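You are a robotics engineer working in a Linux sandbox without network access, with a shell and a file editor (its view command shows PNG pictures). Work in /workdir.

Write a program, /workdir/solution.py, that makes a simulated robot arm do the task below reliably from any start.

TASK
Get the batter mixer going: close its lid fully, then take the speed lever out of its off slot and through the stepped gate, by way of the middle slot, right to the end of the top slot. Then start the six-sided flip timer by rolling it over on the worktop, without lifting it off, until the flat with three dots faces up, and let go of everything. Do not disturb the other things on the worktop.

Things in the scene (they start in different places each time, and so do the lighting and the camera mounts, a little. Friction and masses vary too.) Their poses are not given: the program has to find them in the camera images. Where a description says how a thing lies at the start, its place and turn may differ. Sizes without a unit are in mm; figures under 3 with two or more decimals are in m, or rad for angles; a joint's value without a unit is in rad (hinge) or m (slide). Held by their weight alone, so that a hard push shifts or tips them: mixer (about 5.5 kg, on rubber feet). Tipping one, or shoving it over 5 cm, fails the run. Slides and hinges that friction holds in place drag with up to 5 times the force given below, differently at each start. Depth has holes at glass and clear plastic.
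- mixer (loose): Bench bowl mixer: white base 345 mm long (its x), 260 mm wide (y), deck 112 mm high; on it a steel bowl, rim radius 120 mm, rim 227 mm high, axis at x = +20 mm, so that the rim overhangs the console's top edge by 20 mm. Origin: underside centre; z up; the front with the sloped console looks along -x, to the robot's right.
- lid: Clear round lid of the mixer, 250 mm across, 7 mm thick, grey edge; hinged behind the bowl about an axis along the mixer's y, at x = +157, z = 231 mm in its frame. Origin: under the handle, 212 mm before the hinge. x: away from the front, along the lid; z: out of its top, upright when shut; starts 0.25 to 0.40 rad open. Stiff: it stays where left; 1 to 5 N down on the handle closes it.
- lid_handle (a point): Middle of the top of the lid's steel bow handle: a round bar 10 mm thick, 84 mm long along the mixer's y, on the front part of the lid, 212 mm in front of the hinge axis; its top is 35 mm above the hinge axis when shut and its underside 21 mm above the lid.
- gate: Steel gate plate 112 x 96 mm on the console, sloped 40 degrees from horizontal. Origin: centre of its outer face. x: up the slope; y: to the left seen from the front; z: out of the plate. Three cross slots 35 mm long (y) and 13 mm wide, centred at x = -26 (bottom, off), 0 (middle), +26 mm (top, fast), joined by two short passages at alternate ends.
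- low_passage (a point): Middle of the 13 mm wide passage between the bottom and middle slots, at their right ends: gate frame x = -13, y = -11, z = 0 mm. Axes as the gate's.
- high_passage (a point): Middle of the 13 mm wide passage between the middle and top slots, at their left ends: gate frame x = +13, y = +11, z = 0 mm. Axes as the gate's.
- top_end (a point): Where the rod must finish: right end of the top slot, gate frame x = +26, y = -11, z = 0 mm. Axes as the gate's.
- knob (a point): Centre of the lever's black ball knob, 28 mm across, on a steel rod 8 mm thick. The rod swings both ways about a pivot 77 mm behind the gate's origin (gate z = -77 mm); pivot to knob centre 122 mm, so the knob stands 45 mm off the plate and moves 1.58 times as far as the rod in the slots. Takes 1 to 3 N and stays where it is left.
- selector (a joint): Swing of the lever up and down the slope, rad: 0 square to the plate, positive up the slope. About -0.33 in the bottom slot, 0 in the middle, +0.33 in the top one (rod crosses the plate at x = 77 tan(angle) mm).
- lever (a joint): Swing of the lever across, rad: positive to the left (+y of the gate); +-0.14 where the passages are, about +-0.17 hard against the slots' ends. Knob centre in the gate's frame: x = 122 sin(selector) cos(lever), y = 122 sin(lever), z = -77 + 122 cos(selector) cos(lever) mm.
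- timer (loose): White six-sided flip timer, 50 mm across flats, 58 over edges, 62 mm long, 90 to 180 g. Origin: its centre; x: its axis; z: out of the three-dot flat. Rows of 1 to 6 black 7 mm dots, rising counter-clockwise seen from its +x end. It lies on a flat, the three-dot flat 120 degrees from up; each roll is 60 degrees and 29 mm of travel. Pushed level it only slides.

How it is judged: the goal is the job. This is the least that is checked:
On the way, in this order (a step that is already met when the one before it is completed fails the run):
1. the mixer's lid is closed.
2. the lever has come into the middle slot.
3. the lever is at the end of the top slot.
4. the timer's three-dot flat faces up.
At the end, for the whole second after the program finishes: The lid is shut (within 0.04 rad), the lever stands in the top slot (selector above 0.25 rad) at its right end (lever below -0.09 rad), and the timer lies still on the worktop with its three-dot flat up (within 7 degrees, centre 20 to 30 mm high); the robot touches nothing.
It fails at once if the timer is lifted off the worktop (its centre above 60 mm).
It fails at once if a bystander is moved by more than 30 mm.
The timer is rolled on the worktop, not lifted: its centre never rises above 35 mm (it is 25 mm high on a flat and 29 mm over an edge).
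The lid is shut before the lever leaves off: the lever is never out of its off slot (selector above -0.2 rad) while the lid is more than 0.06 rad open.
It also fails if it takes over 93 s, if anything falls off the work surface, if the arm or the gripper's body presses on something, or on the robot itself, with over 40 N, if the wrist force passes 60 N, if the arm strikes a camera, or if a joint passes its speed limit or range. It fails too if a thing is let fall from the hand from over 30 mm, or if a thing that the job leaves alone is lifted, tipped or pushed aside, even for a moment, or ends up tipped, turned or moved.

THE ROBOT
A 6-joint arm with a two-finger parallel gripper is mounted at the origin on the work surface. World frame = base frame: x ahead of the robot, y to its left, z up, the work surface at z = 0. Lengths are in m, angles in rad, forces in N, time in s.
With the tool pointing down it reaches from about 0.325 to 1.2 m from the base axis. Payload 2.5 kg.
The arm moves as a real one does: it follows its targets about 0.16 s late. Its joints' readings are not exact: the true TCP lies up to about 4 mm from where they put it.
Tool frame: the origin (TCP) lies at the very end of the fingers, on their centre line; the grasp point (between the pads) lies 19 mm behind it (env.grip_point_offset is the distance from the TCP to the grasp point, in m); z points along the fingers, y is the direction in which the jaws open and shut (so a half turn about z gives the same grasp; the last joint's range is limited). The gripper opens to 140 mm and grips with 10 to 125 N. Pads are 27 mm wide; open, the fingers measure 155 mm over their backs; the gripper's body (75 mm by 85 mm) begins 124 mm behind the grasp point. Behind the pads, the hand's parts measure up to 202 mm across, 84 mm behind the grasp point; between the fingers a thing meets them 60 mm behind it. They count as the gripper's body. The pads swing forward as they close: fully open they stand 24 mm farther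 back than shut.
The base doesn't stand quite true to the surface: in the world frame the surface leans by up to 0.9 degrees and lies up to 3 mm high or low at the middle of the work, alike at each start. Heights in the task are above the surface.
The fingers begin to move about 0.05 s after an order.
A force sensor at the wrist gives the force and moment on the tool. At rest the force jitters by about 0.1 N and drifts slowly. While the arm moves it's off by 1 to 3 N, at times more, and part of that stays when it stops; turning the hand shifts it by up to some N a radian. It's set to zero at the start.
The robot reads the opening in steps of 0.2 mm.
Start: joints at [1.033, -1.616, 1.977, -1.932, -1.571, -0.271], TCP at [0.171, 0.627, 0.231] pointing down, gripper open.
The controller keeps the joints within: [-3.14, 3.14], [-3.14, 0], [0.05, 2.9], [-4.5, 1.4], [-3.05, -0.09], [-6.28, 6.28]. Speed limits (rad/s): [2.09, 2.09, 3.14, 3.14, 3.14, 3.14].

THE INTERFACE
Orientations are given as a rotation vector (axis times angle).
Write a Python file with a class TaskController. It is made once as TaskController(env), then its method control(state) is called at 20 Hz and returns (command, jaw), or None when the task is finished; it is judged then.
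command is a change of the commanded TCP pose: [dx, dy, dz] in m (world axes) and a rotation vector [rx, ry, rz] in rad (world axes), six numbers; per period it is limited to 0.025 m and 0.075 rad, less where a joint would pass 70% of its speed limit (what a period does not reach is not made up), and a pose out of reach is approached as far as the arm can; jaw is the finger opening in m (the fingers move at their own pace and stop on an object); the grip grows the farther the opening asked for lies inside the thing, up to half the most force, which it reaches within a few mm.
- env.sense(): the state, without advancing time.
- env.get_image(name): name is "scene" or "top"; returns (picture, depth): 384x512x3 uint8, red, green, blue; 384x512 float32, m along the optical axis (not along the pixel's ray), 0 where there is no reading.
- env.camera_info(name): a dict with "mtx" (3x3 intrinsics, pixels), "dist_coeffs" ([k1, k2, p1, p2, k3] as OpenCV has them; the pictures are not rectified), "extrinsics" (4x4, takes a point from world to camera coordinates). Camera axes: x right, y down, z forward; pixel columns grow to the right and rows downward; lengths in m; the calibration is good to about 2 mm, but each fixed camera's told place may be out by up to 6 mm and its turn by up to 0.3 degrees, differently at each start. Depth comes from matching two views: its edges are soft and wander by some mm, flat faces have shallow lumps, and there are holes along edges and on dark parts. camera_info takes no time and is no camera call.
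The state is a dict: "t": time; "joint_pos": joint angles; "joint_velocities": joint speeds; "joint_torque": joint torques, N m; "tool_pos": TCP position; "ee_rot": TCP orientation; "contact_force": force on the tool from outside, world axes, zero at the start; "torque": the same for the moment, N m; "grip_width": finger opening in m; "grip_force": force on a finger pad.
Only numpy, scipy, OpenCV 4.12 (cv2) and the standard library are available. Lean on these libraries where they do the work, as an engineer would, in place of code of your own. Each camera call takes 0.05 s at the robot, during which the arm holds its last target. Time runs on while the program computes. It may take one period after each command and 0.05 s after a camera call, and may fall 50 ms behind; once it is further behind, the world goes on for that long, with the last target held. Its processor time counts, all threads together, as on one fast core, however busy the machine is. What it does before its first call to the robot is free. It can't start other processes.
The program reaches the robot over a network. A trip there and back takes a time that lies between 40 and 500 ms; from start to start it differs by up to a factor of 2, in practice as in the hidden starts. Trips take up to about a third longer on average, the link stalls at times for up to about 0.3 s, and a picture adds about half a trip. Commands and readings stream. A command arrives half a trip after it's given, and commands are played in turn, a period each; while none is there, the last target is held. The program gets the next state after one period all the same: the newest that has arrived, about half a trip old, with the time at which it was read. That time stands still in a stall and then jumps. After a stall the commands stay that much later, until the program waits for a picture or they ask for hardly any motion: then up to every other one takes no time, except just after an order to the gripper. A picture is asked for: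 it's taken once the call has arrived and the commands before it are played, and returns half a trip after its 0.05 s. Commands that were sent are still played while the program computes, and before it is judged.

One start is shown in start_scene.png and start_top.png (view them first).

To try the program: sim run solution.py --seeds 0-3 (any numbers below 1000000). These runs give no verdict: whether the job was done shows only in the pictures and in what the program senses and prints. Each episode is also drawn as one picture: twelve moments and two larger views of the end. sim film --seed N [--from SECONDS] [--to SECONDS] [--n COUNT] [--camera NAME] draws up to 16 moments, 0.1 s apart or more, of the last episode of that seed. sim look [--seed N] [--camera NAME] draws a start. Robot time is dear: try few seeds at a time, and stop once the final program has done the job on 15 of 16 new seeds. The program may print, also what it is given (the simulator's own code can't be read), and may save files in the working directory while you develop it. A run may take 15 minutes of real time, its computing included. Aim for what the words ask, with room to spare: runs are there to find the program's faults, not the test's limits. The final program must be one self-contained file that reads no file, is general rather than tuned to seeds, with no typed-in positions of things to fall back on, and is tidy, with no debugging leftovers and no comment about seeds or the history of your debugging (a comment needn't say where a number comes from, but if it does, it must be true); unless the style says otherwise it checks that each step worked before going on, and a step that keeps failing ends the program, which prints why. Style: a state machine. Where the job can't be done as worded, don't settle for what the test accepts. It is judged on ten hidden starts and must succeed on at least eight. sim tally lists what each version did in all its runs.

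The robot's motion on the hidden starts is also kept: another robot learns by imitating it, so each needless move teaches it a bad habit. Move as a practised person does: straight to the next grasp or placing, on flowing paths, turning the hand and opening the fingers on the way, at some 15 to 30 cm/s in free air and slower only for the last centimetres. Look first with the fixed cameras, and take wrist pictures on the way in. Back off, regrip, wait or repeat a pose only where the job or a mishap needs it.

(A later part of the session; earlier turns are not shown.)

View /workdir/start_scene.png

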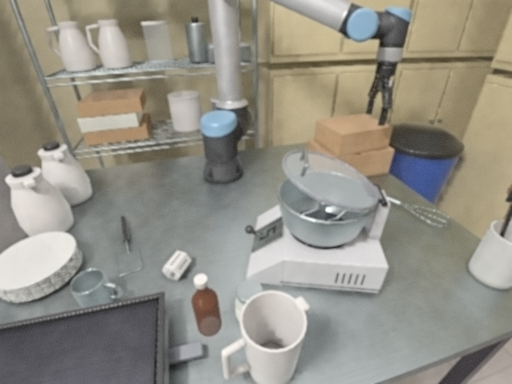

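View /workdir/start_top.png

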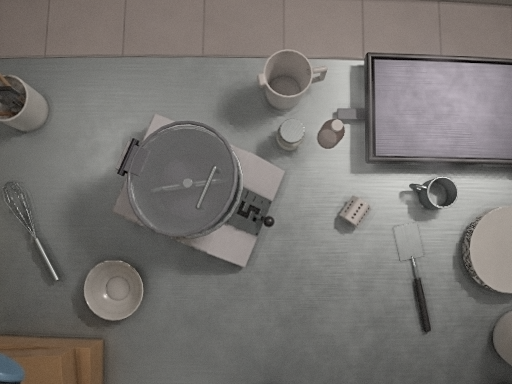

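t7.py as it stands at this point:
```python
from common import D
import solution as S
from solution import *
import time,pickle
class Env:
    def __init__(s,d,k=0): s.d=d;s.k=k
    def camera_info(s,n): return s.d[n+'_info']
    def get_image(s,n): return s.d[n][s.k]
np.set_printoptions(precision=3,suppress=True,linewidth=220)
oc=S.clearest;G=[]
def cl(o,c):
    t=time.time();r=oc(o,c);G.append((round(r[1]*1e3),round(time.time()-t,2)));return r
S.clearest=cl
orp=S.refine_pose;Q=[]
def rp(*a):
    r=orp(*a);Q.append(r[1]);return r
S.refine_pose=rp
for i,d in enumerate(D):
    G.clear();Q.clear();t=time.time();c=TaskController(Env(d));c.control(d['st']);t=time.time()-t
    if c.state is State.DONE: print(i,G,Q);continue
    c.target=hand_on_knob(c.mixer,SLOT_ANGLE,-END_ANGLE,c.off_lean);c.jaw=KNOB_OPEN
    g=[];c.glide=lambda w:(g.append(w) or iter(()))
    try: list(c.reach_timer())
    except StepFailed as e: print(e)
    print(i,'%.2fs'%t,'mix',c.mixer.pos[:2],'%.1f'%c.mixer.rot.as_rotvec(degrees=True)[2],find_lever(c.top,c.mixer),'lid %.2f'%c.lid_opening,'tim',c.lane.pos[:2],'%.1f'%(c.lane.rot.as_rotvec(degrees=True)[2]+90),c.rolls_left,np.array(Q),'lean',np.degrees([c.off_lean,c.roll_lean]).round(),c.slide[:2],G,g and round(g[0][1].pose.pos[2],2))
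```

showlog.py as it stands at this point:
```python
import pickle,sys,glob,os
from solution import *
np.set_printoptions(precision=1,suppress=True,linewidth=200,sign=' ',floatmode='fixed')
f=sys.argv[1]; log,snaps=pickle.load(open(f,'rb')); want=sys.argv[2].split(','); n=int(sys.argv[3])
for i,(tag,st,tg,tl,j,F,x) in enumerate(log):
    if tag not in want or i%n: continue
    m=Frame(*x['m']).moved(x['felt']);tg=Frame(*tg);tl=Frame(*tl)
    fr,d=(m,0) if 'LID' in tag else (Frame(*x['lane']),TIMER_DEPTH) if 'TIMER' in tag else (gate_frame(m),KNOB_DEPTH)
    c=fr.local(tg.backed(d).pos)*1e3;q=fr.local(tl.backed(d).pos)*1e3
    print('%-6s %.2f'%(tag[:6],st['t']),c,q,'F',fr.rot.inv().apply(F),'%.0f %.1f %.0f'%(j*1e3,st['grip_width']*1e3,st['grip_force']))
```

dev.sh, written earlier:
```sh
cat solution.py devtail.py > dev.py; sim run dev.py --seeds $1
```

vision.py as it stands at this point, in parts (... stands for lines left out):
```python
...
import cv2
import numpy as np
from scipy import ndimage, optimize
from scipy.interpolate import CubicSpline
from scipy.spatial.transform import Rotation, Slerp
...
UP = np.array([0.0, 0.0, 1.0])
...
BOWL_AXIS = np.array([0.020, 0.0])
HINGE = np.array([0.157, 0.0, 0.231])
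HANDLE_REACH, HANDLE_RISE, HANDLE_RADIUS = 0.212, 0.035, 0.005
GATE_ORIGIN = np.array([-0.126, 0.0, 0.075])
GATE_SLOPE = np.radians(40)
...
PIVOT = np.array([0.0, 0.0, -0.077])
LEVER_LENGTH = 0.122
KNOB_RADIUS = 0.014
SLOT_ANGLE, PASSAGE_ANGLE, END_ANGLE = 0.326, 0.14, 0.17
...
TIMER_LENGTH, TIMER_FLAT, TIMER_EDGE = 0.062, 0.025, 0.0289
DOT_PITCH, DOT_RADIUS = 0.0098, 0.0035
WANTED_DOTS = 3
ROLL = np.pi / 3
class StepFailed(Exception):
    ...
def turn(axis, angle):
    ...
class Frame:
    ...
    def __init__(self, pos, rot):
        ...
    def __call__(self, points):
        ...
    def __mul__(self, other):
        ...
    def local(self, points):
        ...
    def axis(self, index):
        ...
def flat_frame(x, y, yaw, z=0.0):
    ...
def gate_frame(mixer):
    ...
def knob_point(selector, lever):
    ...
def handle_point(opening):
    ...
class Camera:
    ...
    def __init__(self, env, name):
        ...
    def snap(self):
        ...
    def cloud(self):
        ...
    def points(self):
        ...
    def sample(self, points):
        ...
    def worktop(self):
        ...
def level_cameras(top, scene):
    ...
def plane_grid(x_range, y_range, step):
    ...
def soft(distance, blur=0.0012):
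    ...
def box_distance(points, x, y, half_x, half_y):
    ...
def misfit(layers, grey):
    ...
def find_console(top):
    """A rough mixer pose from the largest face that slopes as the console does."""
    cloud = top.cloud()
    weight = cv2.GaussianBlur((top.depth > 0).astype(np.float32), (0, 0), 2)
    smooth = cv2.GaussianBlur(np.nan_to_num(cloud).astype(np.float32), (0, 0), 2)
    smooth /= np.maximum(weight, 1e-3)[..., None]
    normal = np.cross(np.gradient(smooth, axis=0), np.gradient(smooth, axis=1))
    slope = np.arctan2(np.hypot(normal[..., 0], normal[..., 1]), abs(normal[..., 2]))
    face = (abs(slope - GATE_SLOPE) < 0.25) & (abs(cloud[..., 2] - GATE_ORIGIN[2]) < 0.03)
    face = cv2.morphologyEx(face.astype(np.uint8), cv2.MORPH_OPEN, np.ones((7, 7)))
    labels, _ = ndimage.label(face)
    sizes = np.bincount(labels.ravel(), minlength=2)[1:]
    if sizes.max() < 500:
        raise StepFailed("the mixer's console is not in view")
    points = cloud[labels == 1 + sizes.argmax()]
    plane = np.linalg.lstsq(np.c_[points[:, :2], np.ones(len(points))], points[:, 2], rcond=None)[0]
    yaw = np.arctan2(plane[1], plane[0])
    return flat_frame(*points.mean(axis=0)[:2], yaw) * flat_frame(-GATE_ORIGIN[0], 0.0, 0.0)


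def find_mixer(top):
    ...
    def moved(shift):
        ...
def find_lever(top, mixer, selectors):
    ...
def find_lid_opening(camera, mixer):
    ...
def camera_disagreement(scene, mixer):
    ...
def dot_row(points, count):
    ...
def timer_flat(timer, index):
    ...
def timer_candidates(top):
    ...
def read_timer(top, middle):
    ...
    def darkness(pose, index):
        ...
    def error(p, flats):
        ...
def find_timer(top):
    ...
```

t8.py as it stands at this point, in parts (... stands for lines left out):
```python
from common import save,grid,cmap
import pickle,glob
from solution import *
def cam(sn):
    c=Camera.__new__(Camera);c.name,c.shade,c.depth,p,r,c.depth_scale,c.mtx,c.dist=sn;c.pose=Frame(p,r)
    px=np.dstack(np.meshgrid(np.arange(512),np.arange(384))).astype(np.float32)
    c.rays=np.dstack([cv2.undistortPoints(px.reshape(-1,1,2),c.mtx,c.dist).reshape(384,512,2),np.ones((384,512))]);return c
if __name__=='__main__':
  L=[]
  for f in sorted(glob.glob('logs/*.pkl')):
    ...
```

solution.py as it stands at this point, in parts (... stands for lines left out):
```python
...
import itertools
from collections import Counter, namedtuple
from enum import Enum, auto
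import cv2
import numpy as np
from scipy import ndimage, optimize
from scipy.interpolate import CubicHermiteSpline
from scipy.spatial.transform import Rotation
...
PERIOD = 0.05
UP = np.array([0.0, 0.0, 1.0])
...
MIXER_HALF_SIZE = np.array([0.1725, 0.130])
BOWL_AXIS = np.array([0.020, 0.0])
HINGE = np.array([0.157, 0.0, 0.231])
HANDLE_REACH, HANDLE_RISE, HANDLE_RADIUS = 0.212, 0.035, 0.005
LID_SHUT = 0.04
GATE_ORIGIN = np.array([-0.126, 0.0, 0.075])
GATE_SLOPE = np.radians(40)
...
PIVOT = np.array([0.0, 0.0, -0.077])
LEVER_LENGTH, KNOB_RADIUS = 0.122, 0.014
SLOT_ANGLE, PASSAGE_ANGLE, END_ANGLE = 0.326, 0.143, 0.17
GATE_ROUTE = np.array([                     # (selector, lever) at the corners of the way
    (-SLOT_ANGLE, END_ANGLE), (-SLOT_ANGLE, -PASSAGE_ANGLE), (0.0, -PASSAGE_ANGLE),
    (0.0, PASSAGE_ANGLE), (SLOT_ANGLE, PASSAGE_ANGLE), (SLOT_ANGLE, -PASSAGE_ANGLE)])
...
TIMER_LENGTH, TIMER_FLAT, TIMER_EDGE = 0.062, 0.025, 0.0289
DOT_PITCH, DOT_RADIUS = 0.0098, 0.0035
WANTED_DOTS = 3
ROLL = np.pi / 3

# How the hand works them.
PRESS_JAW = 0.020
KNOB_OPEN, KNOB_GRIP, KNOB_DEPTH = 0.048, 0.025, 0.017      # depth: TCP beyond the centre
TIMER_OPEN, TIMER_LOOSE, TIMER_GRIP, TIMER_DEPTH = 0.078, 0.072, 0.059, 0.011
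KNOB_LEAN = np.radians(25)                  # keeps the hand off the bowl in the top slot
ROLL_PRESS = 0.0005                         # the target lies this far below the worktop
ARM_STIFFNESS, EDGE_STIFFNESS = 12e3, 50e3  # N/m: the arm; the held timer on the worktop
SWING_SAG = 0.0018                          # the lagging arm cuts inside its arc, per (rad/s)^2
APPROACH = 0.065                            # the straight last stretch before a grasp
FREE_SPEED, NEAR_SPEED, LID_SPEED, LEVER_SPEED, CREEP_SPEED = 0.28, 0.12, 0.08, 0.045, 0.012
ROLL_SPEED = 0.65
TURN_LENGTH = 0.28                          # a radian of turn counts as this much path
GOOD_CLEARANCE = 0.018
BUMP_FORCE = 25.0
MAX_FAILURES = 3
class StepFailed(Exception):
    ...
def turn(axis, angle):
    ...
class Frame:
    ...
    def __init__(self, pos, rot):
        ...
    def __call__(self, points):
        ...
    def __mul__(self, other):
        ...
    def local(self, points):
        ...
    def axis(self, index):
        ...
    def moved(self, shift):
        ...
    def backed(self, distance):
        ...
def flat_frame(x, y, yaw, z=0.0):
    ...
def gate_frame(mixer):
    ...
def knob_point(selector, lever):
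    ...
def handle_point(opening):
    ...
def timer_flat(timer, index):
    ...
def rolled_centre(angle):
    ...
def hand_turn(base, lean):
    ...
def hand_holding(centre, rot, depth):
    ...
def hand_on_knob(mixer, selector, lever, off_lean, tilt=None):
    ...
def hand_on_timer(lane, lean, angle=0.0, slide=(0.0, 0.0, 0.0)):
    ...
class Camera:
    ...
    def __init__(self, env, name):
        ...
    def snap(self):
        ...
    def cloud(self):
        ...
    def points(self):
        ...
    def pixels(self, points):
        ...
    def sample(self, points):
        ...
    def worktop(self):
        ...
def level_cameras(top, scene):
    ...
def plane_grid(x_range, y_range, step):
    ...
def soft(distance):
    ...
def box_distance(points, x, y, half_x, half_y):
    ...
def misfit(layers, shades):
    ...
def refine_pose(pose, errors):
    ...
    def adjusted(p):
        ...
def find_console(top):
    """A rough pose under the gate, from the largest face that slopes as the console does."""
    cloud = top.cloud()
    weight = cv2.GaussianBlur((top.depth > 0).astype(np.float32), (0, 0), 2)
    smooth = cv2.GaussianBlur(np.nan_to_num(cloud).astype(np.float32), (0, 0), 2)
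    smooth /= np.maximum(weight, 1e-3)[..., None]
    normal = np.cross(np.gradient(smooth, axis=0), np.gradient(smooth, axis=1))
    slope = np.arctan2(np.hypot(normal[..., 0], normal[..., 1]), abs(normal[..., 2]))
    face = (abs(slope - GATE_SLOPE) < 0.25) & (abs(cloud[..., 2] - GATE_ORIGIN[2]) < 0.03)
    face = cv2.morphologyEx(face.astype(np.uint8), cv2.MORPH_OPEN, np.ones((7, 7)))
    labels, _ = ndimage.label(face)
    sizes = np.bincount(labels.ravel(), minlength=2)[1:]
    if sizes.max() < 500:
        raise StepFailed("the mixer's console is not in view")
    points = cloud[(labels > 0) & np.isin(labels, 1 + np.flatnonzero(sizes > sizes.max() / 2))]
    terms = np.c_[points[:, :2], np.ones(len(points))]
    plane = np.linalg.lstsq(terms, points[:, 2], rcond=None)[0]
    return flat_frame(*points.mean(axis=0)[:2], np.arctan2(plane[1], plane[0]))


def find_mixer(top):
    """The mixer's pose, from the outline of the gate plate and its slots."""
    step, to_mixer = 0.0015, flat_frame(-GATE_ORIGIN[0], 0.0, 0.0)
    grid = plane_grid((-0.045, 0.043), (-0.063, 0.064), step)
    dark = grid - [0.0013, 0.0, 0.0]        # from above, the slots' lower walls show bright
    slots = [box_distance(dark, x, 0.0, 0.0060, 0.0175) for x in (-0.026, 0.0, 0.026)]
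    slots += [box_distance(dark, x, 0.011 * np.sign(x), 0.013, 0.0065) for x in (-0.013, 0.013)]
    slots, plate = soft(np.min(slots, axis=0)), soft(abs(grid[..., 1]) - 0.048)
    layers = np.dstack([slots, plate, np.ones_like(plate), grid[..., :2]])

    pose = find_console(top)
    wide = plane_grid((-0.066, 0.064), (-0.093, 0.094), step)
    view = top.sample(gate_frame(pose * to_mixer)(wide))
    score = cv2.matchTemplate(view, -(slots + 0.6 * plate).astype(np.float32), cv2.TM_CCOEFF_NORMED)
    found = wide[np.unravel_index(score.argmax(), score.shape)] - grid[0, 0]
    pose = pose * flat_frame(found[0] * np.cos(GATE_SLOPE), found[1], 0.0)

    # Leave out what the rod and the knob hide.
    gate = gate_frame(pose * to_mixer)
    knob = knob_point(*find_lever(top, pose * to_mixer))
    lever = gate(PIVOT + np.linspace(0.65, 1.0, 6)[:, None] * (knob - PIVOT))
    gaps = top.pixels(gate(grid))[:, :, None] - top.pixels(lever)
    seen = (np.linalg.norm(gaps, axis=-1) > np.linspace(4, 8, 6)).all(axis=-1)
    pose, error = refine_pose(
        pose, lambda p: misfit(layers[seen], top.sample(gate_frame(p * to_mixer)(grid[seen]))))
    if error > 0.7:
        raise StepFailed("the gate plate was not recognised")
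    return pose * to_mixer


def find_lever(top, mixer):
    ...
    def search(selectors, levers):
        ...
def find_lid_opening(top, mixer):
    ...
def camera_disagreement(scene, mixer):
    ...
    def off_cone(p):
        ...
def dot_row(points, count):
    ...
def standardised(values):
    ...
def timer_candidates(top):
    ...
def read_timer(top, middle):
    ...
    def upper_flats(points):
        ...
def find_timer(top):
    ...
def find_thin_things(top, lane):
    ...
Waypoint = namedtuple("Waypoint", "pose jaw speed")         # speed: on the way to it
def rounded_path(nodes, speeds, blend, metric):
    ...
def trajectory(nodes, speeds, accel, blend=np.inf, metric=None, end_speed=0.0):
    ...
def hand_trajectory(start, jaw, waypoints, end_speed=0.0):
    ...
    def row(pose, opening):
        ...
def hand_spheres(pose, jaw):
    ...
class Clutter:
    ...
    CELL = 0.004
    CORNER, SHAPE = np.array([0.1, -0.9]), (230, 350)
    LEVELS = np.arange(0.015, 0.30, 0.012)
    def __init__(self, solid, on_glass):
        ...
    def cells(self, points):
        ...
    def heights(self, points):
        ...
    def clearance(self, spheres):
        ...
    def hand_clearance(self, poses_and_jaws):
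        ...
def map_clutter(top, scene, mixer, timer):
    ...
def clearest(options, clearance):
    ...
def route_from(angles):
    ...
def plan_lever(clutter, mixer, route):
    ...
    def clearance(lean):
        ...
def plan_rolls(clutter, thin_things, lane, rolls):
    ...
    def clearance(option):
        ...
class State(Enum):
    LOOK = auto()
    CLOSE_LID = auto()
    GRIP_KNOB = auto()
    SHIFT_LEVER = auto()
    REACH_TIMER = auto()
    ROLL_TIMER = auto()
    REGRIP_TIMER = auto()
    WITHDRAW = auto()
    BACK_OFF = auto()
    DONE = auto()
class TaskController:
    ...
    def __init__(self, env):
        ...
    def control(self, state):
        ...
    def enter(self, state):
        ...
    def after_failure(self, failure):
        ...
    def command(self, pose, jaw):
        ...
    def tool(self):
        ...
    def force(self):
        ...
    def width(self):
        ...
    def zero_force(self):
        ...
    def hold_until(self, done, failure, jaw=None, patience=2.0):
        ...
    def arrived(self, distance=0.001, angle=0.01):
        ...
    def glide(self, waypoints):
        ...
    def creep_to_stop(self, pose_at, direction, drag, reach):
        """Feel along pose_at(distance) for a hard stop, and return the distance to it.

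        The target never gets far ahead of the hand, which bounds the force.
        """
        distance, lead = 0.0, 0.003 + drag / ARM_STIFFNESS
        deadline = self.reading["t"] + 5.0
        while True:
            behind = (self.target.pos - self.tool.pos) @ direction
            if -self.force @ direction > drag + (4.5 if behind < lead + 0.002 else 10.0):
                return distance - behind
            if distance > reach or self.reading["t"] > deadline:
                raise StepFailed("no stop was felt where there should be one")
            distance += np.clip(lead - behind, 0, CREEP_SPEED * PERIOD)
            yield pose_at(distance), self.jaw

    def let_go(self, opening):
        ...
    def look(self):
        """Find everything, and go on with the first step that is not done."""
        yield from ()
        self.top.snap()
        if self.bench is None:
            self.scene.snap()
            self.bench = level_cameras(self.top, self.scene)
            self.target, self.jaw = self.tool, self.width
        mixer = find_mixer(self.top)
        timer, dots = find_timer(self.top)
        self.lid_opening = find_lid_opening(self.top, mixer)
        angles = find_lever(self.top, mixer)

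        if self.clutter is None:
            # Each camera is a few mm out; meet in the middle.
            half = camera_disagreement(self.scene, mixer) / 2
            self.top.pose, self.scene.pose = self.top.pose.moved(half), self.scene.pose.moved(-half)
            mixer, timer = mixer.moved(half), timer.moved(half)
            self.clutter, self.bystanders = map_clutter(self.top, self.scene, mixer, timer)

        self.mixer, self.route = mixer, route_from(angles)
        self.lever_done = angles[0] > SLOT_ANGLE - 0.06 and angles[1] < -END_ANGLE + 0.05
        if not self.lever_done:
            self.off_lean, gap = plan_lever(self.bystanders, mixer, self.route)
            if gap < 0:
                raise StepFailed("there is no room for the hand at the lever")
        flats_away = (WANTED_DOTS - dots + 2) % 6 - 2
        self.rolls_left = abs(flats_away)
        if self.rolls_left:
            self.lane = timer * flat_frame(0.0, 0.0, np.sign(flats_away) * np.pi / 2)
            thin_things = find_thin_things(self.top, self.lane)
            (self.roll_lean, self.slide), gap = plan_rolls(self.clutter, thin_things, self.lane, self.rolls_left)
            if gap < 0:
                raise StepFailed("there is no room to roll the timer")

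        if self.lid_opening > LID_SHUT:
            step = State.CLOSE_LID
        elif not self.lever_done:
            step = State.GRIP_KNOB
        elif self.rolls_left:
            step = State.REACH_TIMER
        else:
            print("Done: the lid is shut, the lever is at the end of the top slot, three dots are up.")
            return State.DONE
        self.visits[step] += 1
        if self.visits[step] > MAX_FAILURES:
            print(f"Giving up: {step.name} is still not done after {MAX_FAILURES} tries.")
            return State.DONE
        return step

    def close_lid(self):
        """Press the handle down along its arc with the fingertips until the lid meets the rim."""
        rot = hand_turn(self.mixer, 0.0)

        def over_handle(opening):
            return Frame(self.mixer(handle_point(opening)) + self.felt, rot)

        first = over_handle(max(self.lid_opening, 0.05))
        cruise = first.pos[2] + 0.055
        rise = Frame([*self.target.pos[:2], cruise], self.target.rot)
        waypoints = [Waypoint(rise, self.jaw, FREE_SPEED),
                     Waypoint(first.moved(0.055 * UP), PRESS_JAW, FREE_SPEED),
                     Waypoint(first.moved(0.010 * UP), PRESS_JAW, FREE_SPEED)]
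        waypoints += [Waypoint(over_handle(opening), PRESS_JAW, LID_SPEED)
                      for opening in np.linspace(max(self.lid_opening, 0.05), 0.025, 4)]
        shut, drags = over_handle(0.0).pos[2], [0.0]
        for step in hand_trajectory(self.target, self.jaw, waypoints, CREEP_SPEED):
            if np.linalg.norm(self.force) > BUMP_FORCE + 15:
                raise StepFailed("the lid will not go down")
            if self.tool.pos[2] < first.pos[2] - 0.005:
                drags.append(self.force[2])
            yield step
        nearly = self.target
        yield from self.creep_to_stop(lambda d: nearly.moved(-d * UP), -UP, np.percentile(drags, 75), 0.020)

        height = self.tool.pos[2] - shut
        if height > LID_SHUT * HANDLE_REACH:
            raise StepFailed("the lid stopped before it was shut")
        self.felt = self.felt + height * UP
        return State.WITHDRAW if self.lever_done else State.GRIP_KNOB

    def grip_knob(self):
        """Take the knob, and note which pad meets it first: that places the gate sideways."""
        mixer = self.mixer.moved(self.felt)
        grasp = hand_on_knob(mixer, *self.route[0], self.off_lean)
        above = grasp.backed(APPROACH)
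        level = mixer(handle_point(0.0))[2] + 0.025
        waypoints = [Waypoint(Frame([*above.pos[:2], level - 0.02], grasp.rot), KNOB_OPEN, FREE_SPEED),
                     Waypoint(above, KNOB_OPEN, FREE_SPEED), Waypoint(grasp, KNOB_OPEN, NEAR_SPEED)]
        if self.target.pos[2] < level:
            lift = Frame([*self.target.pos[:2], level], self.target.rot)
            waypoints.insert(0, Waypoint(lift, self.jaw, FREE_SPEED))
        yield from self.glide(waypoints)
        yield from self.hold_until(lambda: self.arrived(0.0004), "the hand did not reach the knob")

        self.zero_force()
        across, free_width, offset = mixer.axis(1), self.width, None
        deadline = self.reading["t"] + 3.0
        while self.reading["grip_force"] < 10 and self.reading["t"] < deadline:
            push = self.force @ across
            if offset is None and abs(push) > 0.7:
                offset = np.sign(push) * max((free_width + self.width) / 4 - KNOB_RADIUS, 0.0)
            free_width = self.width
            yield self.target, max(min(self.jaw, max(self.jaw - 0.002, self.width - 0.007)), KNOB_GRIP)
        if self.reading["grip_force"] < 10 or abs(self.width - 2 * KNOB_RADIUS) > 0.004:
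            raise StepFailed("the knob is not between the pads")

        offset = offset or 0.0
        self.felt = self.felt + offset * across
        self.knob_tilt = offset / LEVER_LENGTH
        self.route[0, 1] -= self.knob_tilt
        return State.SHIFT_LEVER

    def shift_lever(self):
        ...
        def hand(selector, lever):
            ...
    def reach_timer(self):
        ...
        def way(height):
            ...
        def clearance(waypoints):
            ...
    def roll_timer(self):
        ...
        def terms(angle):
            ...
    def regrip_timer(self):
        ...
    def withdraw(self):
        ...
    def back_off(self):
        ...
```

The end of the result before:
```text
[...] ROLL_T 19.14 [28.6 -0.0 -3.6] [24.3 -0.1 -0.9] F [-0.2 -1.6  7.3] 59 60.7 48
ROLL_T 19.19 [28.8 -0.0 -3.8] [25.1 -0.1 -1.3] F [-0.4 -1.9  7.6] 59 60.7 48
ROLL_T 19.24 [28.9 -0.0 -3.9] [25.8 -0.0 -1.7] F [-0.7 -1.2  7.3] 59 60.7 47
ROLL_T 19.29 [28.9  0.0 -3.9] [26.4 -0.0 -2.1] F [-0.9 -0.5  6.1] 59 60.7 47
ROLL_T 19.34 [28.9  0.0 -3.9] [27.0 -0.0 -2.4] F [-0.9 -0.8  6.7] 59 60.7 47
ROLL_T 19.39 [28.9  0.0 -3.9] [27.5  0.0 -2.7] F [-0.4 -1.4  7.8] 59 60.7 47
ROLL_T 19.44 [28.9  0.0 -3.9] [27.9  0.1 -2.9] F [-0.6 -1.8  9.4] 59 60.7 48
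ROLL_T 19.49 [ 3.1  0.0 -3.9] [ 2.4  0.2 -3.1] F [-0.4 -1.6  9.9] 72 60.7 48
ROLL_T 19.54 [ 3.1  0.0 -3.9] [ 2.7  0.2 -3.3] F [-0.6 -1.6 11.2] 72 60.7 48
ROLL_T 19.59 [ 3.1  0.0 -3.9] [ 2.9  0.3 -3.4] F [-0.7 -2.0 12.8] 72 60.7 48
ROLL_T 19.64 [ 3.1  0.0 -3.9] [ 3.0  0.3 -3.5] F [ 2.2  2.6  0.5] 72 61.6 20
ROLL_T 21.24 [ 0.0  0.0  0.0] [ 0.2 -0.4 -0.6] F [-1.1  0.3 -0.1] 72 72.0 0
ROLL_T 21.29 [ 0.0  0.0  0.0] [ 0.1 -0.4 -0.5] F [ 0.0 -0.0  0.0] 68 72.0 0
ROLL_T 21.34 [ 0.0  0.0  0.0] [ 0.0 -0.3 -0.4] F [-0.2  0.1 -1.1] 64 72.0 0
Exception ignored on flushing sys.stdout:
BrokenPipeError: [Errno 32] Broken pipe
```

```bash
cd /workdir; python3 - <<'E'
s=open('solution.py').read()
def rep(a,b):
    global s
    assert s.count(a)==1,(s.count(a),a)
    s=s.replace(a,b)
rep('''    labels, _ = ndimage.label(face)
    sizes = np.bincount(labels.ravel(), minlength=2)[1:]
''','''    labels = face * ndimage.label(cv2.dilate(face, np.ones((25, 25))))[0]   # the knob may split it
    sizes = np.bincount(labels.ravel(), minlength=2)[1:]
''')
rep('''cloud[(labels > 0) & np.isin(labels, 1 + np.flatnonzero(sizes > sizes.max() / 2))]''','''cloud[labels == 1 + sizes.argmax()]''')
rep('''"""A rough pose under the gate, from''','''"""A rough pose of the mixer, from''')
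rep('''    return flat_frame(*points.mean(axis=0)[:2], np.arctan2(plane[1], plane[0]))
''','''    under_gate = flat_frame(*points.mean(axis=0)[:2], np.arctan2(plane[1], plane[0]))
    return under_gate * flat_frame(-GATE_ORIGIN[0], 0.0, 0.0)
''')
rep('''def find_mixer(top):
    """The mixer's pose, from the outline of the gate plate and its slots."""
''','''def find_mixer(top, last_seen=None):
    """The mixer's pose.  It is looked for first where it was last seen."""
    if last_seen is not None:
        mixer, error = fit_gate(top, last_seen)
        if error < 0.45:
            return mixer
    mixer, error = fit_gate(top, find_console(top))
    if error > 0.55:
        raise StepFailed("the gate plate was not recognised")
    return mixer


def fit_gate(top, rough_mixer):
    """The mixer's pose from the outline of the gate plate and its slots, and the misfit."""
''')
rep("    pose = find_console(top)\n","    pose = rough_mixer * flat_frame(GATE_ORIGIN[0], 0.0, 0.0)\n")
rep('''    if error > 0.7:
        raise StepFailed("the gate plate was not recognised")
    return pose * to_mixer''','''    return pose * to_mixer, error''')
rep("mixer = find_mixer(self.top)","mixer = find_mixer(self.top, self.mixer)")
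rep("ROLL_PRESS = 0.0005","ROLL_PRESS = 0.0009")
rep("SWING_SAG = 0.0018","SWING_SAG = 0.0016")
rep('''                return distance - behind
''','''                yield pose_at(distance - behind), self.jaw
                return distance - behind
''')
rep("(4.5 if behind","(4.0 if behind")
rep('''        across, free_width, offset = mixer.axis(1), self.width, None
        deadline = self.reading["t"] + 3.0
        while self.reading["grip_force"] < 10 and self.reading["t"] < deadline:
            push = self.force @ across
            if offset is None and abs(push) > 0.7:
                offset = np.sign(push) * max((free_width + self.width) / 4 - KNOB_RADIUS, 0.0)
            free_width = self.width
''','''        across, free_width, touch_width, push = mixer.axis(1), self.width, None, 0.0
        deadline = self.reading["t"] + 3.0
        while True:
            if touch_width is None and self.reading["grip_force"] < 0.3:
                free_width = self.width
            else:
                touch_width = touch_width or self.width
                push += self.force @ across
            if self.reading["grip_force"] >= 10 or self.reading["t"] > deadline:
                break
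''')
rep('''        offset = offset or 0.0
''','''        offset = np.sign(push) * max((free_width + touch_width) / 2 - KNOB_TOUCH_WIDTH, 0.0) / 2
''')
rep('''TIMER_OPEN, TIMER_LOOSE''','''KNOB_TOUCH_WIDTH = 0.0272                   # the opening read as both pads meet the knob
TIMER_OPEN, TIMER_LOOSE''')
rep('''        yield from self.creep_to_stop(lambda d: nearly.moved(-d * UP), -UP, np.percentile(drags, 75), 0.020)

        height = self.tool.pos[2] - shut
''','''        travel = yield from self.creep_to_stop(
            lambda d: nearly.moved(-d * UP), -UP, np.percentile(drags, 75), 0.020)

        height = nearly.pos[2] - travel - shut
''')
open('solution.py','w').write(s)
E
cat > t9.py <<'E'
from t8 import *
np.set_printoptions(precision=3,suppress=True,linewidth=200)
for f in sorted(glob.glob('logs/*.pkl')):
    log,sn=pickle.load(open(f,'rb'));c=cam(sn[2]);m=Frame(*log[0][-1]['m'])
    o=[]
    for r in (m,find_console(c),m*flat_frame(.01,.012,.08)):
        p,e=fit_gate(c,r);o+=[m.local(gate_frame(p).pos)[:2]*1e3-[-126,0],round((p.rot*m.rot.inv()).as_rotvec(degrees=True)[2],1),round(e,2),find_lever(c,p)]
    print(f,*o)
    g=np.array([l[1]['grip_force'] for l in log if l[0]=='GRIP_KNOB']);print('   gf',g[25:-9].max().round(3),g[-9:])
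E
python3 t9.py; python3 t7.py | cut -c1-200
```

```text
logs/536_187.pkl [ 0.183 -0.491] 0.6 0.33 [ 0.32 -0.17] [ 0.19  -0.482] 0.7 0.33 [ 0.32  -0.172] [ 0.22  -0.383] 0.8 0.33 [ 0.318 -0.172]
   gf 0.0 [0.    0.    0.    0.    0.    0.    0.    0.    0.643]
logs/581_284.pkl [ 0.188 -0.32 ] -0.0 0.27 [ 0.33  -0.164] [ 0.21  -0.279] 0.3 0.27 [ 0.328 -0.164] [ 0.179 -0.341] -0.0 0.27 [ 0.33  -0.164]
   gf 0.0 [0.    0.    0.    0.    0.    0.    0.    1.002 2.397]
logs/583_277.pkl [ 0.225 -0.054] 0.2 0.27 [ 0.307 -0.171] [ 0.252 -0.043] 0.2 0.27 [ 0.307 -0.171] [ 0.225 -0.035] 0.1 0.28 [ 0.308 -0.17 ]
   gf 0.136 [0. 0. 0. 0. 0. 0. 0. 0. 0.]
logs/635_272.pkl [ 0.097 -0.112] 0.1 0.24 [ 0.293 -0.189] [ 0.103 -0.117] 0.2 0.25 [ 0.292 -0.189] [ 0.107 -0.112] 0.2 0.25 [ 0.292 -0.189]
   gf 0.0 [0.    0.    0.    0.    0.    0.    0.    0.453 1.316]
logs/660_206.pkl [ 0.137 -0.293] -0.2 0.26 [ 0.314 -0.186] [ 0.161 -0.353] 0.1 0.26 [ 0.313 -0.185] [ 0.112 -0.34 ] -0.3 0.26 [ 0.314 -0.184]
   gf 0.0 [0.    0.    0.    0.    0.546 1.533 1.681 1.698 1.683]
0 0.97s mix [0.58  0.284] 65.1 [-0.314  0.08 ] lid 0.37 tim [ 0.494 -0.138] 34.3 2 [0.282 0.778] lean [ 25. -30.] [0. 0.] [(18, 0.01), (18, 0.02), (18, 0.01)] 0.07
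1 0.80s mix [0.635 0.272] 89.3 [-0.339  0.114] lid 0.29 tim [ 0.473 -0.137] 27.0 2 [0.25  0.736] lean [ 25. -30.] [0. 0.] [(18, 0.01), (18, 0.01), (18, 0.01)] 0.07
2 0.76s mix [0.536 0.187] 66.9 [-0.312  0.025] lid 0.33 tim [ 0.469 -0.203] -2.7 2 [0.334 0.729] lean [ 25. -30.] [0. 0.] [(18, 0.01), (18, 0.01), (18, 0.01)] 0.07
3 0.88s mix [0.66  0.207] 67.3 [-0.32   0.114] lid 0.33 tim [ 0.546 -0.095] 35.3 2 [0.239 0.81 ] lean [ 25. -30.] [ 0.    -0.015] [(18, 0.01), (18, 0.08), (18, 0.01)] 0.07
4 0.78s mix [0.583 0.277] 80.6 [-0.331  0.073] lid 0.26 tim [ 0.543 -0.116] -10.9 2 [0.277 0.827] lean [ 25. -30.] [0. 0.] [(18, 0.01), (18, 0.01), (18, 0.01)] 0.07
5 0.89s mix [0.566 0.342] 74.3 [-0.33   0.051] lid 0.26 tim [ 0.482 -0.234] 5.8 2 [0.274 0.844] lean [ 25. -30.] [0. 0.] [(18, 0.01), (18, 0.02), (18, 0.01)] 0.07
6 0.79s mix [0.543 0.267] 82.4 [-0.318  0.092] lid 0.39 tim [ 0.478 -0.132] -34.7 2 [0.252 0.788] lean [ 25. -30.] [0. 0.] [(18, 0.01), (18, 0.01), (18, 0.01)] 0.07
7 0.86s mix [0.652 0.283] 70.3 [-0.321  0.009] lid 0.29 tim [ 0.504 -0.147] -16.5 2 [0.277 0.822] lean [ 25. -30.] [0. 0.] [(18, 0.01), (18, 0.01), (18, 0.01)] 0.07
8 0.93s mix [0.59  0.313] 89.4 [-0.324  0.06 ] lid 0.37 tim [ 0.511 -0.257] -24.8 2 [0.264 0.823] lean [ 25. -30.] [ 0.    -0.015] [(18, 0.01), (18, 0.1), (18, 0.01)] 0.07
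9 1.00s mix [0.664 0.262] 89.2 [-0.314  0.116] lid 0.35 tim [ 0.574 -0.262] -10.7 2 [0.278 1.113 1.419 0.908] lean [ 25. -30.] [0. 0.] [(18, 0.01), (17, 0.03), (18, 0.04)] 0.2
10 0.88s mix [0.656 0.185] 61.2 [-0.342  0.088] lid 0.32 tim [ 0.549 -0.181] 23.5 2 [0.24  0.781] lean [ 25. -30.] [0. 0.] [(18, 0.01), (18, 0.02), (18, 0.01)] 0.07
11 1.24s mix [0.523 0.317] 72.7 [-0.302  0.004] lid 0.27 tim [ 0.51  -0.156] -22.5 2 [0.265 1.354 1.21  0.793] lean [ 25. -30.] [0. 0.] [(18, 0.01), (18, 0.01), (18, 0.01)] 0.07
12 0.78s mix [0.622 0.208] 79.8 [-0.332  0.042] lid 0.38 tim [ 0.521 -0.168] 4.3 2 [0.302 0.784] lean [ 17. -30.] [0. 0.] [(18, 0.01), (18, 0.01), (18, 0.01)] 0.07
13 1.04s mix [0.584 0.25 ] 84.3 [-0.33   0.056] lid 0.32 tim [ 0.541 -0.205] -20.7 2 [0.274 1.356 1.565 0.756] lean [ 25. -30.] [0. 0.] [(18, 0.01), (18, 0.02), (18, 0.02)] 0.12
14 1.90s mix [0.634 0.335] 79.5 [-0.334  0.02 ] lid 0.33 tim [ 0.575 -0.223] 31.6 2 [0.252 0.753 1.57 ] lean [ 25. -40.] [-0.015 -0.015] [(18, 0.01), (14, 1.02), (18, 0.04)] 0.16
15 1.95s mix [0.63  0.316] 85.5 [-0.306  0.012] lid 0.28 tim [ 0.589 -0.213] -2.2 2 [0.316 0.721] lean [ 25. -10.] [-0.03  -0.015] [(18, 0.01), (18, 1.18), (18, 0.05)] 0.2
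16 1.10s mix [0.603 0.263] 83.7 [-0.334  0.116] lid 0.36 tim [ 0.571 -0.248] -22.3 2 [0.242 0.8   1.213 1.472] lean [ 25. -30.] [-0.015  0.   ] [(18, 0.01), (18, 0.11), (18, 0.03)] 0.16
17 0.94s mix [0.595 0.187] 81.9 [-0.33   0.048] lid 0.34 tim [ 0.575 -0.158] 13.9 2 [0.303 0.768] lean [ 25. -30.] [-0.015 -0.015] [(18, 0.01), (18, 0.15), (18, 0.01)] 0.07
18 1.04s mix [0.589 0.283] 66.8 [-0.34  0.08] lid 0.36 tim [ 0.511 -0.227] -32.6 2 [0.25  0.769] lean [ 25. -30.] [-0.03  0.  ] [(18, 0.01), (18, 0.32), (18, 0.01)] 0.07
19 1.58s mix [0.589 0.183] 78.9 [-0.309  0.014] lid 0.26 tim [ 0.566 -0.167] 11.5 2 [0.247 0.757] lean [ 25. -30.] [ 0.    -0.015] [(18, 0.0), (11, 0.9), (18, 0.01)] 0.07
```

```bash
cd /workdir; sed -i 's/angles\[0\] > SLOT_ANGLE - 0.06 and/angles[0] > 0.7 * SLOT_ANGLE and/' solution.py; (bash dev.sh 109-110; for s in 106 119 122; do sim run dev.py --seeds $s-$s; done) | grep -v "LOOK$"; sim tally | tail -3
```

```text
seed 109: ran (27.77 s, 0.53 s of it while the program computed)
  peaks (forces smoothed over 0.04 s; joint_speed as a share of its limit): {'wrist_N': 22.35, 'joint_speed': 0.49}
  printed:
    0.00 CLOSE_LID lever [-0.334  0.022] lid 0.334 rolls 2 leans [ 25. -40.] slide [-0.015 -0.015  0.   ] mixer [633.8 334.6] 79.6 timer [(0.93, [574.9, -222.7], 31.6, 5)]
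    5.62 GRIP_KNOB lid drag 2.0
    9.07 SHIFT_LEVER felt [ 0.  -1.   3.8] lid peak 19.5
    14.52 REACH_TIMER lever Fmin [-6.4, -3.5, -4.5] Fmax [9.2, 11.4, 12.3] med|y| 2.3 end [38.4, -23.0, 37.8] endF 20.0
    18.02 ROLL_TIMER maxF 1.9
    21.07 REGRIP_TIMER Fz [5, 10, 6, 7, 9, 9, 9, 8, 8, 9, 9, 12]
    22.62 ROLL_TIMER maxF 1.6
    25.43 WITHDRAW Fz [2, 11, 13, 13, 13, 9, 8, 8, 9, 10, 12, 14]
    Done: the lid is shut, the lever is at the end of the top slot, three dots are up.
    26.23 DONE lever [ 0.294 -0.18 ] lid -0.002 rolls 0 leans [ 25. -40.] slide [0. 0. 0.] mixer [634.3 334.7] 79.5 timer [(0.9, [584.1, -267.6], 30.8, 3)]
seed 110: ran (26.52 s, 0.71 s of it while the program computed)
  peaks (forces smoothed over 0.04 s; joint_speed as a share of its limit): {'wrist_N': 29.31, 'joint_speed': 0.33}
  printed:
    0.00 CLOSE_LID lever [-0.307  0.008] lid 0.282 rolls 2 leans [ 25. -10.] slide [-0.03 -0.03  0.  ] mixer [630. 316.] 85.5 timer [(0.92, [588.7, -213.2], -2.3, 5)]
    5.10 GRIP_KNOB lid drag 0.9
    8.40 SHIFT_LEVER felt [ 0.  -3.9  8.1] lid peak 28.2
    13.69 REACH_TIMER lever Fmin [-6.4, -3.3, -3.5] Fmax [-0.9, 4.9, 9.2] med|y| 2.5 end [37.4, -23.0, 37.3] endF 16.4
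    16.85 ROLL_TIMER maxF 2.0
    19.90 REGRIP_TIMER Fz [7, 12, 6, 6, 8, 9, 9, 9, 9, 11, 15, 21]
    21.45 ROLL_TIMER maxF 1.8
    24.15 WITHDRAW Fz [7, 12, 10, 11, 11, 7, 9, 8, 8, 12, 17, 20]
    Done: the lid is shut, the lever is at the end of the top slot, three dots are up.
    24.95 DONE lever [ 0.297 -0.173] lid 0.002 rolls 0 leans [ 25. -10.] slide [0. 0. 0.] mixer [630.2 316.3] 85.6 timer [(0.27, [551.1, -399.6], -46.1, 3), (0.93, [556.6, -240.5], -1.9, 3)]
seed 109 drawn, picture: /workdir/pics/film_28_109.png
seed 110 drawn, picture: /workdir/pics/film_28_110.png
2 run
seed 106: ran (28.3 s, 0.48 s of it while the program computed)
  peaks (forces smoothed over 0.04 s; joint_speed as a share of its limit): {'wrist_N': 27.29, 'joint_speed': 0.28}
  printed:
    0.00 CLOSE_LID lever [-0.332  0.036] lid 0.375 rolls 2 leans [  9. -30.] slide [0. 0. 0.] mixer [621.9 207.7] 79.5 timer [(0.33, [562.4, -484.1], 161.0, 2), (0.3, [563.6, -414.4], 37.8, 6), (0.92, [520.1, -168.0], 4.4, 5)]
    6.72 GRIP_KNOB lid drag 1.7
    9.93 SHIFT_LEVER felt [ 0.  -0.4 -1. ] lid peak 24.2
    15.38 REACH_TIMER lever Fmin [-5.6, -2.4, -0.9] Fmax [12.0, 9.2, 8.9] med|y| 1.5 end [39.0, -24.5, 36.8] endF 18.4
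    18.17 ROLL_TIMER maxF 1.8
    21.38 REGRIP_TIMER Fz [7, 11, 11, 5, 6, 14, 15, 9, 7, 7, 12, 18, 25]
    22.93 ROLL_TIMER maxF 2.4
    25.88 WITHDRAW Fz [4, 11, 12, 15, 14, 9, 9, 9, 10, 12, 16, 21]
    Done: the lid is shut, the lever is at the end of the top slot, three dots are up.
    26.68 DONE lever [ 0.29 -0.18] lid -0.009 rolls 0 leans [  9. -30.] slide [0. 0. 0.] mixer [620.8 208.2] 80.1 timer [(0.94, [521.7, -227.0], 3.8, 3)]
seed 106 drawn, picture: /workdir/pics/film_29_106.png
1 run
seed 119: stopped at 30.19 s: the force at the wrist passed 60 N (30.19 s, 0.66 s of it while the program computed)
  peaks (forces smoothed over 0.04 s; joint_speed as a share of its limit): {'wrist_N': 65.58, 'joint_speed': 0.41}
  printed:
    0.00 CLOSE_LID lever [-0.34   0.078] lid 0.351 rolls 2 leans [ 25. -30.] slide [-0.03  0.    0.  ] mixer [588.6 282.5] 66.8 timer [(0.93, [511.3, -227.7], -32.6, 5)]
    5.91 GRIP_KNOB lid drag 1.7
    9.20 SHIFT_LEVER felt [ 0.  -3.1  0.1] lid peak 21.2
    14.61 REACH_TIMER lever Fmin [-4.6, -4.8, -5.7] Fmax [10.3, 10.7, 11.0] med|y| 3.1 end [39.0, -22.8, 38.0] endF 17.0
    17.50 ROLL_TIMER maxF 2.1
    20.96 REGRIP_TIMER Fz [5, 8, 10, 7, 7, 10, 10, 10, 9, 8, 13, 17, 20]
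    22.50 ROLL_TIMER maxF 1.7
    25.55 WITHDRAW Fz [4, 9, 11, 9, 11, 11, 9, 9, 9, 11, 15, 18]
    26.35 GRIP_KNOB lever [0.332 0.005] lid -0.005 rolls 0 leans [ 25. -30.] slide [0. 0. 0.] mixer [588.3 282.6] 67.1 timer [(0.33, [587.5, -456.4], -78.0, 2), (0.4, [569.5, -389.5], -75.3, 2), (0.91, [495.2, -251.7], -32.5, 3)]
    GRIP_KNOB failed: the hand bumped into something
    30.17 BACK_OFF lid peak 1.6
seed 119 drawn, picture: /workdir/pics/film_30_119.png
1 run
seed 122: ran (26.47 s, 0.72 s of it while the program computed)
  peaks (forces smoothed over 0.04 s; joint_speed as a share of its limit): {'wrist_N': 22.06, 'joint_speed': 0.38}
  printed:
    0.00 CLOSE_LID lever [-0.311  0.014] lid 0.265 rolls 2 leans [ 25. -30.] slide [ 0.    -0.015  0.   ] mixer [589.2 183.4] 78.7 timer [(0.31, [566.1, -505.3], -66.1, 2), (0.39, [581.3, -447.3], 4.4, 2), (0.9, [565.6, -167.2], 11.5, 5)]
    5.95 GRIP_KNOB lid drag 1.5
    9.30 SHIFT_LEVER felt [-0.  -4.   2.4] lid peak 21.9
    14.35 REACH_TIMER lever Fmin [-4.2, -3.0, -3.5] Fmax [0.5, 3.6, 7.0] med|y| 2.1 end [38.1, -21.3, 37.0] endF 13.5
    16.89 ROLL_TIMER maxF 1.6
    19.89 REGRIP_TIMER Fz [6, 9, 7, 7, 8, 9, 9, 9, 8, 11, 15, 18]
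    21.44 ROLL_TIMER maxF 1.9
    24.15 WITHDRAW Fz [5, 12, 13, 13, 12, 10, 9, 8, 10, 12, 17, 17]
    Done: the lid is shut, the lever is at the end of the top slot, three dots are up.
    24.95 DONE lever [ 0.316 -0.166] lid -0.010 rolls 0 leans [ 25. -30.] slide [0. 0. 0.] mixer [589.9 183.5] 78.5 timer [(0.92, [561.8, -230.1], 10.4, 3)]
seed 122 drawn, picture: /workdir/pics/film_31_122.png
1 run
version 5, dev.py: 4 runs, on seeds 1-4; peak wrist force 34 N, highest fall 0 mm, largest shift of a thing to be left alone 0 mm
version 6, dev.py: 5 runs, on seeds 106,109-110,119,122; peak wrist force 66 N, highest fall 0 mm, largest shift of a thing to be left alone 0 mm
The program as it stands hasn't run.
```

View /workdir/pics/film_30_119.png

```bash
cd /workdir; ls logs; python3 showlog.py logs/622_208.pkl SHIFT_LEVER 3;  python3 showlog.py logs/630_316.pkl CLOSE_LID 1 | tail -22; python3 -c "
import cv2
a=cv2.imread('pics/film_30_119.png');cv2.imwrite('pics/a.png',cv2.resize(a[780:1000,150:500],None,fx=4,fy=4,interpolation=cv2.INTER_CUBIC))"; sim film --seed 119 --from 24 --to 30 --n 4 --camera top
```

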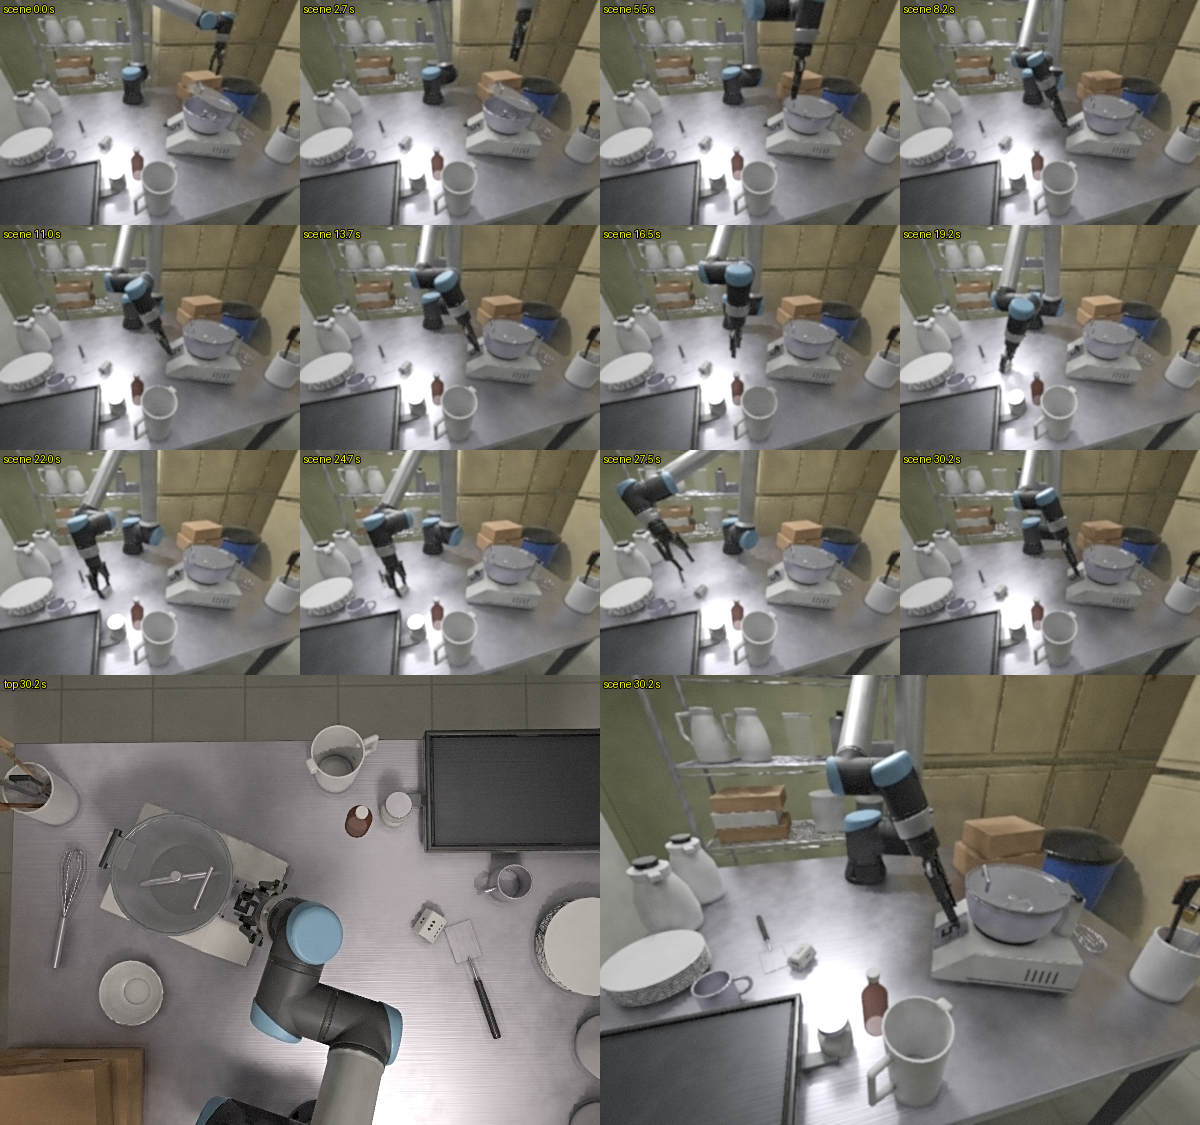

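```text
536_187.pkl
581_284.pkl
583_277.pkl
589_183.pkl
622_208.pkl
630_316.pkl
634_335.pkl
635_272.pkl
660_206.pkl
SHIFT_ 9.97 [-39.0   4.2  38.5] [-39.0   4.5  38.7] F [ 0.0 -1.3  1.6] 25 25.8 22
SHIFT_ 10.12 [-39.1   1.1  38.6] [-39.0   4.5  38.7] F [ 0.1 -1.1  1.7] 25 25.8 22
SHIFT_ 10.28 [-39.0  -4.6  38.5] [-39.1   3.6  38.7] F [-0.7  1.8  3.2] 25 25.8 23
SHIFT_ 10.43 [-38.7 -11.0  38.2] [-39.2   0.2  38.6] F [-1.0  1.2  4.2] 25 25.8 23
SHIFT_ 10.57 [-36.7 -15.1  38.4] [-39.1  -5.2  38.6] F [-0.9  1.3  2.9] 25 25.8 23
SHIFT_ 10.72 [-32.8 -17.1  39.3] [-38.5 -11.0  38.5] F [-2.2  0.4  2.8] 25 25.8 23
SHIFT_ 10.88 [-26.8 -17.4  40.9] [-36.4 -15.0  38.8] F [-5.3 -0.3  2.8] 25 25.8 22
SHIFT_ 11.02 [-20.3 -17.4  42.2] [-32.6 -16.9  39.8] F [-5.5 -0.2  4.0] 25 25.8 23
SHIFT_ 11.18 [-13.7 -17.4  43.2] [-26.5 -17.4  41.2] F [-4.7  0.8  3.7] 25 25.8 22
SHIFT_ 11.32 [ -7.3 -17.3  43.8] [-20.1 -17.4  42.4] F [-5.0  0.8  3.6] 25 25.8 22
SHIFT_ 11.47 [ -2.9 -15.6  44.2] [-13.5 -17.3  43.3] F [-4.5  0.9  3.1] 25 25.8 22
SHIFT_ 11.62 [ -0.6 -12.0  44.7] [ -7.5 -16.9  43.9] F [-4.2  0.2  1.7] 25 25.8 22
SHIFT_ 11.78 [-0.1 -5.9 45.1] [ -3.3 -15.2  44.5] F [-4.5 -2.3  0.2] 25 25.8 22
SHIFT_ 11.93 [-0.1  0.8 45.3] [ -1.1 -11.3  44.9] F [-3.8 -2.4 -0.8] 25 25.8 22
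SHIFT_ 12.07 [-0.1  7.5 45.0] [-0.5 -5.3 45.2] F [-4.6 -1.4 -0.2] 25 25.8 22
SHIFT_ 12.16 [  0.7  13.1  44.6] [-0.5 -1.6 45.3] F [-3.9 -1.7 -0.0] 25 25.8 22
SHIFT_ 12.38 [  3.4  16.2  44.1] [-0.4  7.5 45.0] F [-3.8 -1.6 -0.4] 25 25.8 22
SHIFT_ 12.53 [  8.4  17.4  43.7] [  0.4  11.9  44.7] F [-4.1 -1.5 -0.4] 25 25.8 22
SHIFT_ 12.68 [ 15.0  17.4  43.1] [  2.7  15.3  44.3] F [-4.4 -1.4  0.6] 25 25.8 22
SHIFT_ 12.82 [ 21.6  17.4  42.0] [  7.2  16.9  43.9] F [-3.8 -0.7  2.2] 25 25.8 22
SHIFT_ 12.97 [ 28.1  17.4  40.7] [ 13.3  17.1  43.4] F [-3.3 -0.8  3.5] 25 25.8 23
SHIFT_ 13.12 [ 33.8  16.8  39.3] [ 19.8  17.1  42.6] F [-3.3 -0.5  4.9] 25 25.8 23
SHIFT_ 13.28 [ 37.1  14.3  38.7] [ 26.3  17.0  41.4] F [-2.7 -0.1  7.5] 25 25.8 23
SHIFT_ 13.41 [ 38.7   9.7  38.7] [ 31.5  16.6  40.2] F [-1.7  2.1  8.3] 25 25.8 23
SHIFT_ 13.57 [ 38.9   3.1  39.2] [ 35.9  14.5  39.2] F [-2.4  3.2  8.2] 25 25.8 23
SHIFT_ 13.72 [38.9 -3.6 39.3] [ 37.9  10.4  39.1] F [-1.2  5.1  7.2] 25 25.8 23
SHIFT_ 13.88 [ 39.0 -10.2  39.1] [ 39.0   4.7  39.1] F [ 11.2   8.1   5.2] 25 25.8 23
SHIFT_ 14.02 [ 39.1 -15.1  38.7] [39.5 -1.6 39.1] F [ 11.0   6.0   2.9] 25 25.8 23
SHIFT_ 14.18 [ 39.2 -17.3  38.5] [39.5 -8.5 39.0] F [ 10.1   5.5   1.3] 25 25.8 23
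SHIFT_ 14.32 [ 39.2 -17.5  38.4] [ 39.5 -13.6  38.6] F [ 8.8  3.6 -0.7] 25 25.8 23
SHIFT_ 14.47 [ 39.1 -19.2  38.2] [ 39.6 -16.3  38.3] F [ 8.1  3.4 -0.7] 25 25.8 23
SHIFT_ 14.62 [ 39.0 -21.0  37.9] [ 39.6 -17.6  38.1] F [ 7.4  2.8 -0.3] 25 25.8 23
SHIFT_ 14.78 [ 38.9 -22.8  37.6] [ 39.6 -19.2  37.9] F [ 7.3  2.9 -0.1] 25 25.8 23
SHIFT_ 14.93 [ 38.8 -24.5  37.2] [ 39.5 -21.0  37.6] F [ 8.5  3.4 -0.3] 25 25.8 23
SHIFT_ 15.07 [ 38.7 -26.3  36.9] [ 39.4 -22.7  37.3] F [ 6.6  5.4  1.1] 25 25.8 23
SHIFT_ 15.22 [ 38.8 -24.0  37.3] [ 39.2 -24.0  37.0] F [  9.8  13.7   9.4] 48 25.8 24
CLOSE_ 4.00 [-38.3   0.0 328.5] [-37.0   1.8 354.7] F [ 0.3 -0.8  1.1] 20 20.0 0
CLOSE_ 4.04 [-38.8  -0.0 324.5] [-37.5   1.0 351.0] F [ 0.5 -0.3  0.3] 20 20.0 0
CLOSE_ 4.09 [-39.8  -0.0 320.7] [-37.9   0.5 345.7] F [ 0.6 -0.3 -0.1] 20 20.0 0
CLOSE_ 4.14 [-41.0  -0.0 316.9] [-38.1   0.2 340.2] F [ 0.4 -0.2 -0.3] 20 20.0 0
CLOSE_ 4.20 [-42.5  -0.0 313.3] [-38.3   0.1 334.2] F [ 1.0 -0.0 -0.3] 20 20.0 0
CLOSE_ 4.25 [-43.9  -0.0 309.6] [-38.8  -0.0 329.7] F [-2.5  0.2  2.2] 20 20.0 1
CLOSE_ 4.29 [-45.2  -0.0 305.8] [-39.3  -0.1 326.2] F [-3.0 -0.1  2.7] 20 20.0 1
CLOSE_ 4.34 [-46.5   0.0 302.1] [-40.2  -0.2 322.2] F [-2.3  0.1  2.1] 20 20.0 1
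CLOSE_ 4.40 [-47.6   0.0 298.3] [-41.5  -0.2 317.6] F [-2.2 -0.3  2.4] 20 20.0 1
CLOSE_ 4.45 [-48.8   0.0 294.5] [-42.7  -0.2 313.8] F [-1.2  0.2  2.9] 20 20.0 1
CLOSE_ 4.50 [-49.8  -0.0 290.7] [-44.0  -0.2 310.0] F [-2.5  0.6  2.3] 20 20.0 1
CLOSE_ 4.55 [-50.8   0.0 286.9] [-45.2  -0.2 306.3] F [-2.5 -0.2  2.2] 20 20.0 1
CLOSE_ 4.60 [-51.7  -0.0 283.0] [-46.5  -0.2 302.5] F [-1.5 -0.1  2.7] 20 20.0 1
CLOSE_ 4.65 [-52.5   0.0 279.1] [-47.6  -0.2 298.7] F [-1.2 -0.1  2.0] 20 20.0 1
CLOSE_ 4.70 [-53.3   0.0 275.3] [-48.7  -0.2 294.9] F [-0.6 -0.2  1.1] 20 20.0 1
CLOSE_ 4.74 [-53.9  -0.0 272.6] [-49.5  -0.2 291.7] F [-0.5 -0.6  1.9] 20 20.0 1
CLOSE_ 4.80 [-54.2   0.0 271.3] [-50.6  -0.2 287.2] F [-0.1 -1.1  0.9] 20 20.0 1
CLOSE_ 4.84 [-54.2   0.0 271.3] [-51.4  -0.2 284.0] F [ 1.1 -0.6  0.6] 20 20.0 1
CLOSE_ 4.89 [-54.2   0.0 271.3] [-52.2  -0.2 280.3] F [ 1.5 -1.4  0.5] 20 20.0 1
CLOSE_ 4.95 [-54.2   0.0 271.3] [-53.0  -0.1 276.6] F [ 1.3 -1.1  0.5] 20 20.0 1
CLOSE_ 4.99 [-54.2   0.0 271.3] [-53.4  -0.0 274.7] F [ 1.4 -0.5  4.4] 20 20.0 3
CLOSE_ 5.04 [-54.2   0.0 274.1] [-53.5  -0.5 274.1] F [  1.2   7.4  22.5] 20 20.0 11
picture: /workdir/pics/part_0_119.png
```

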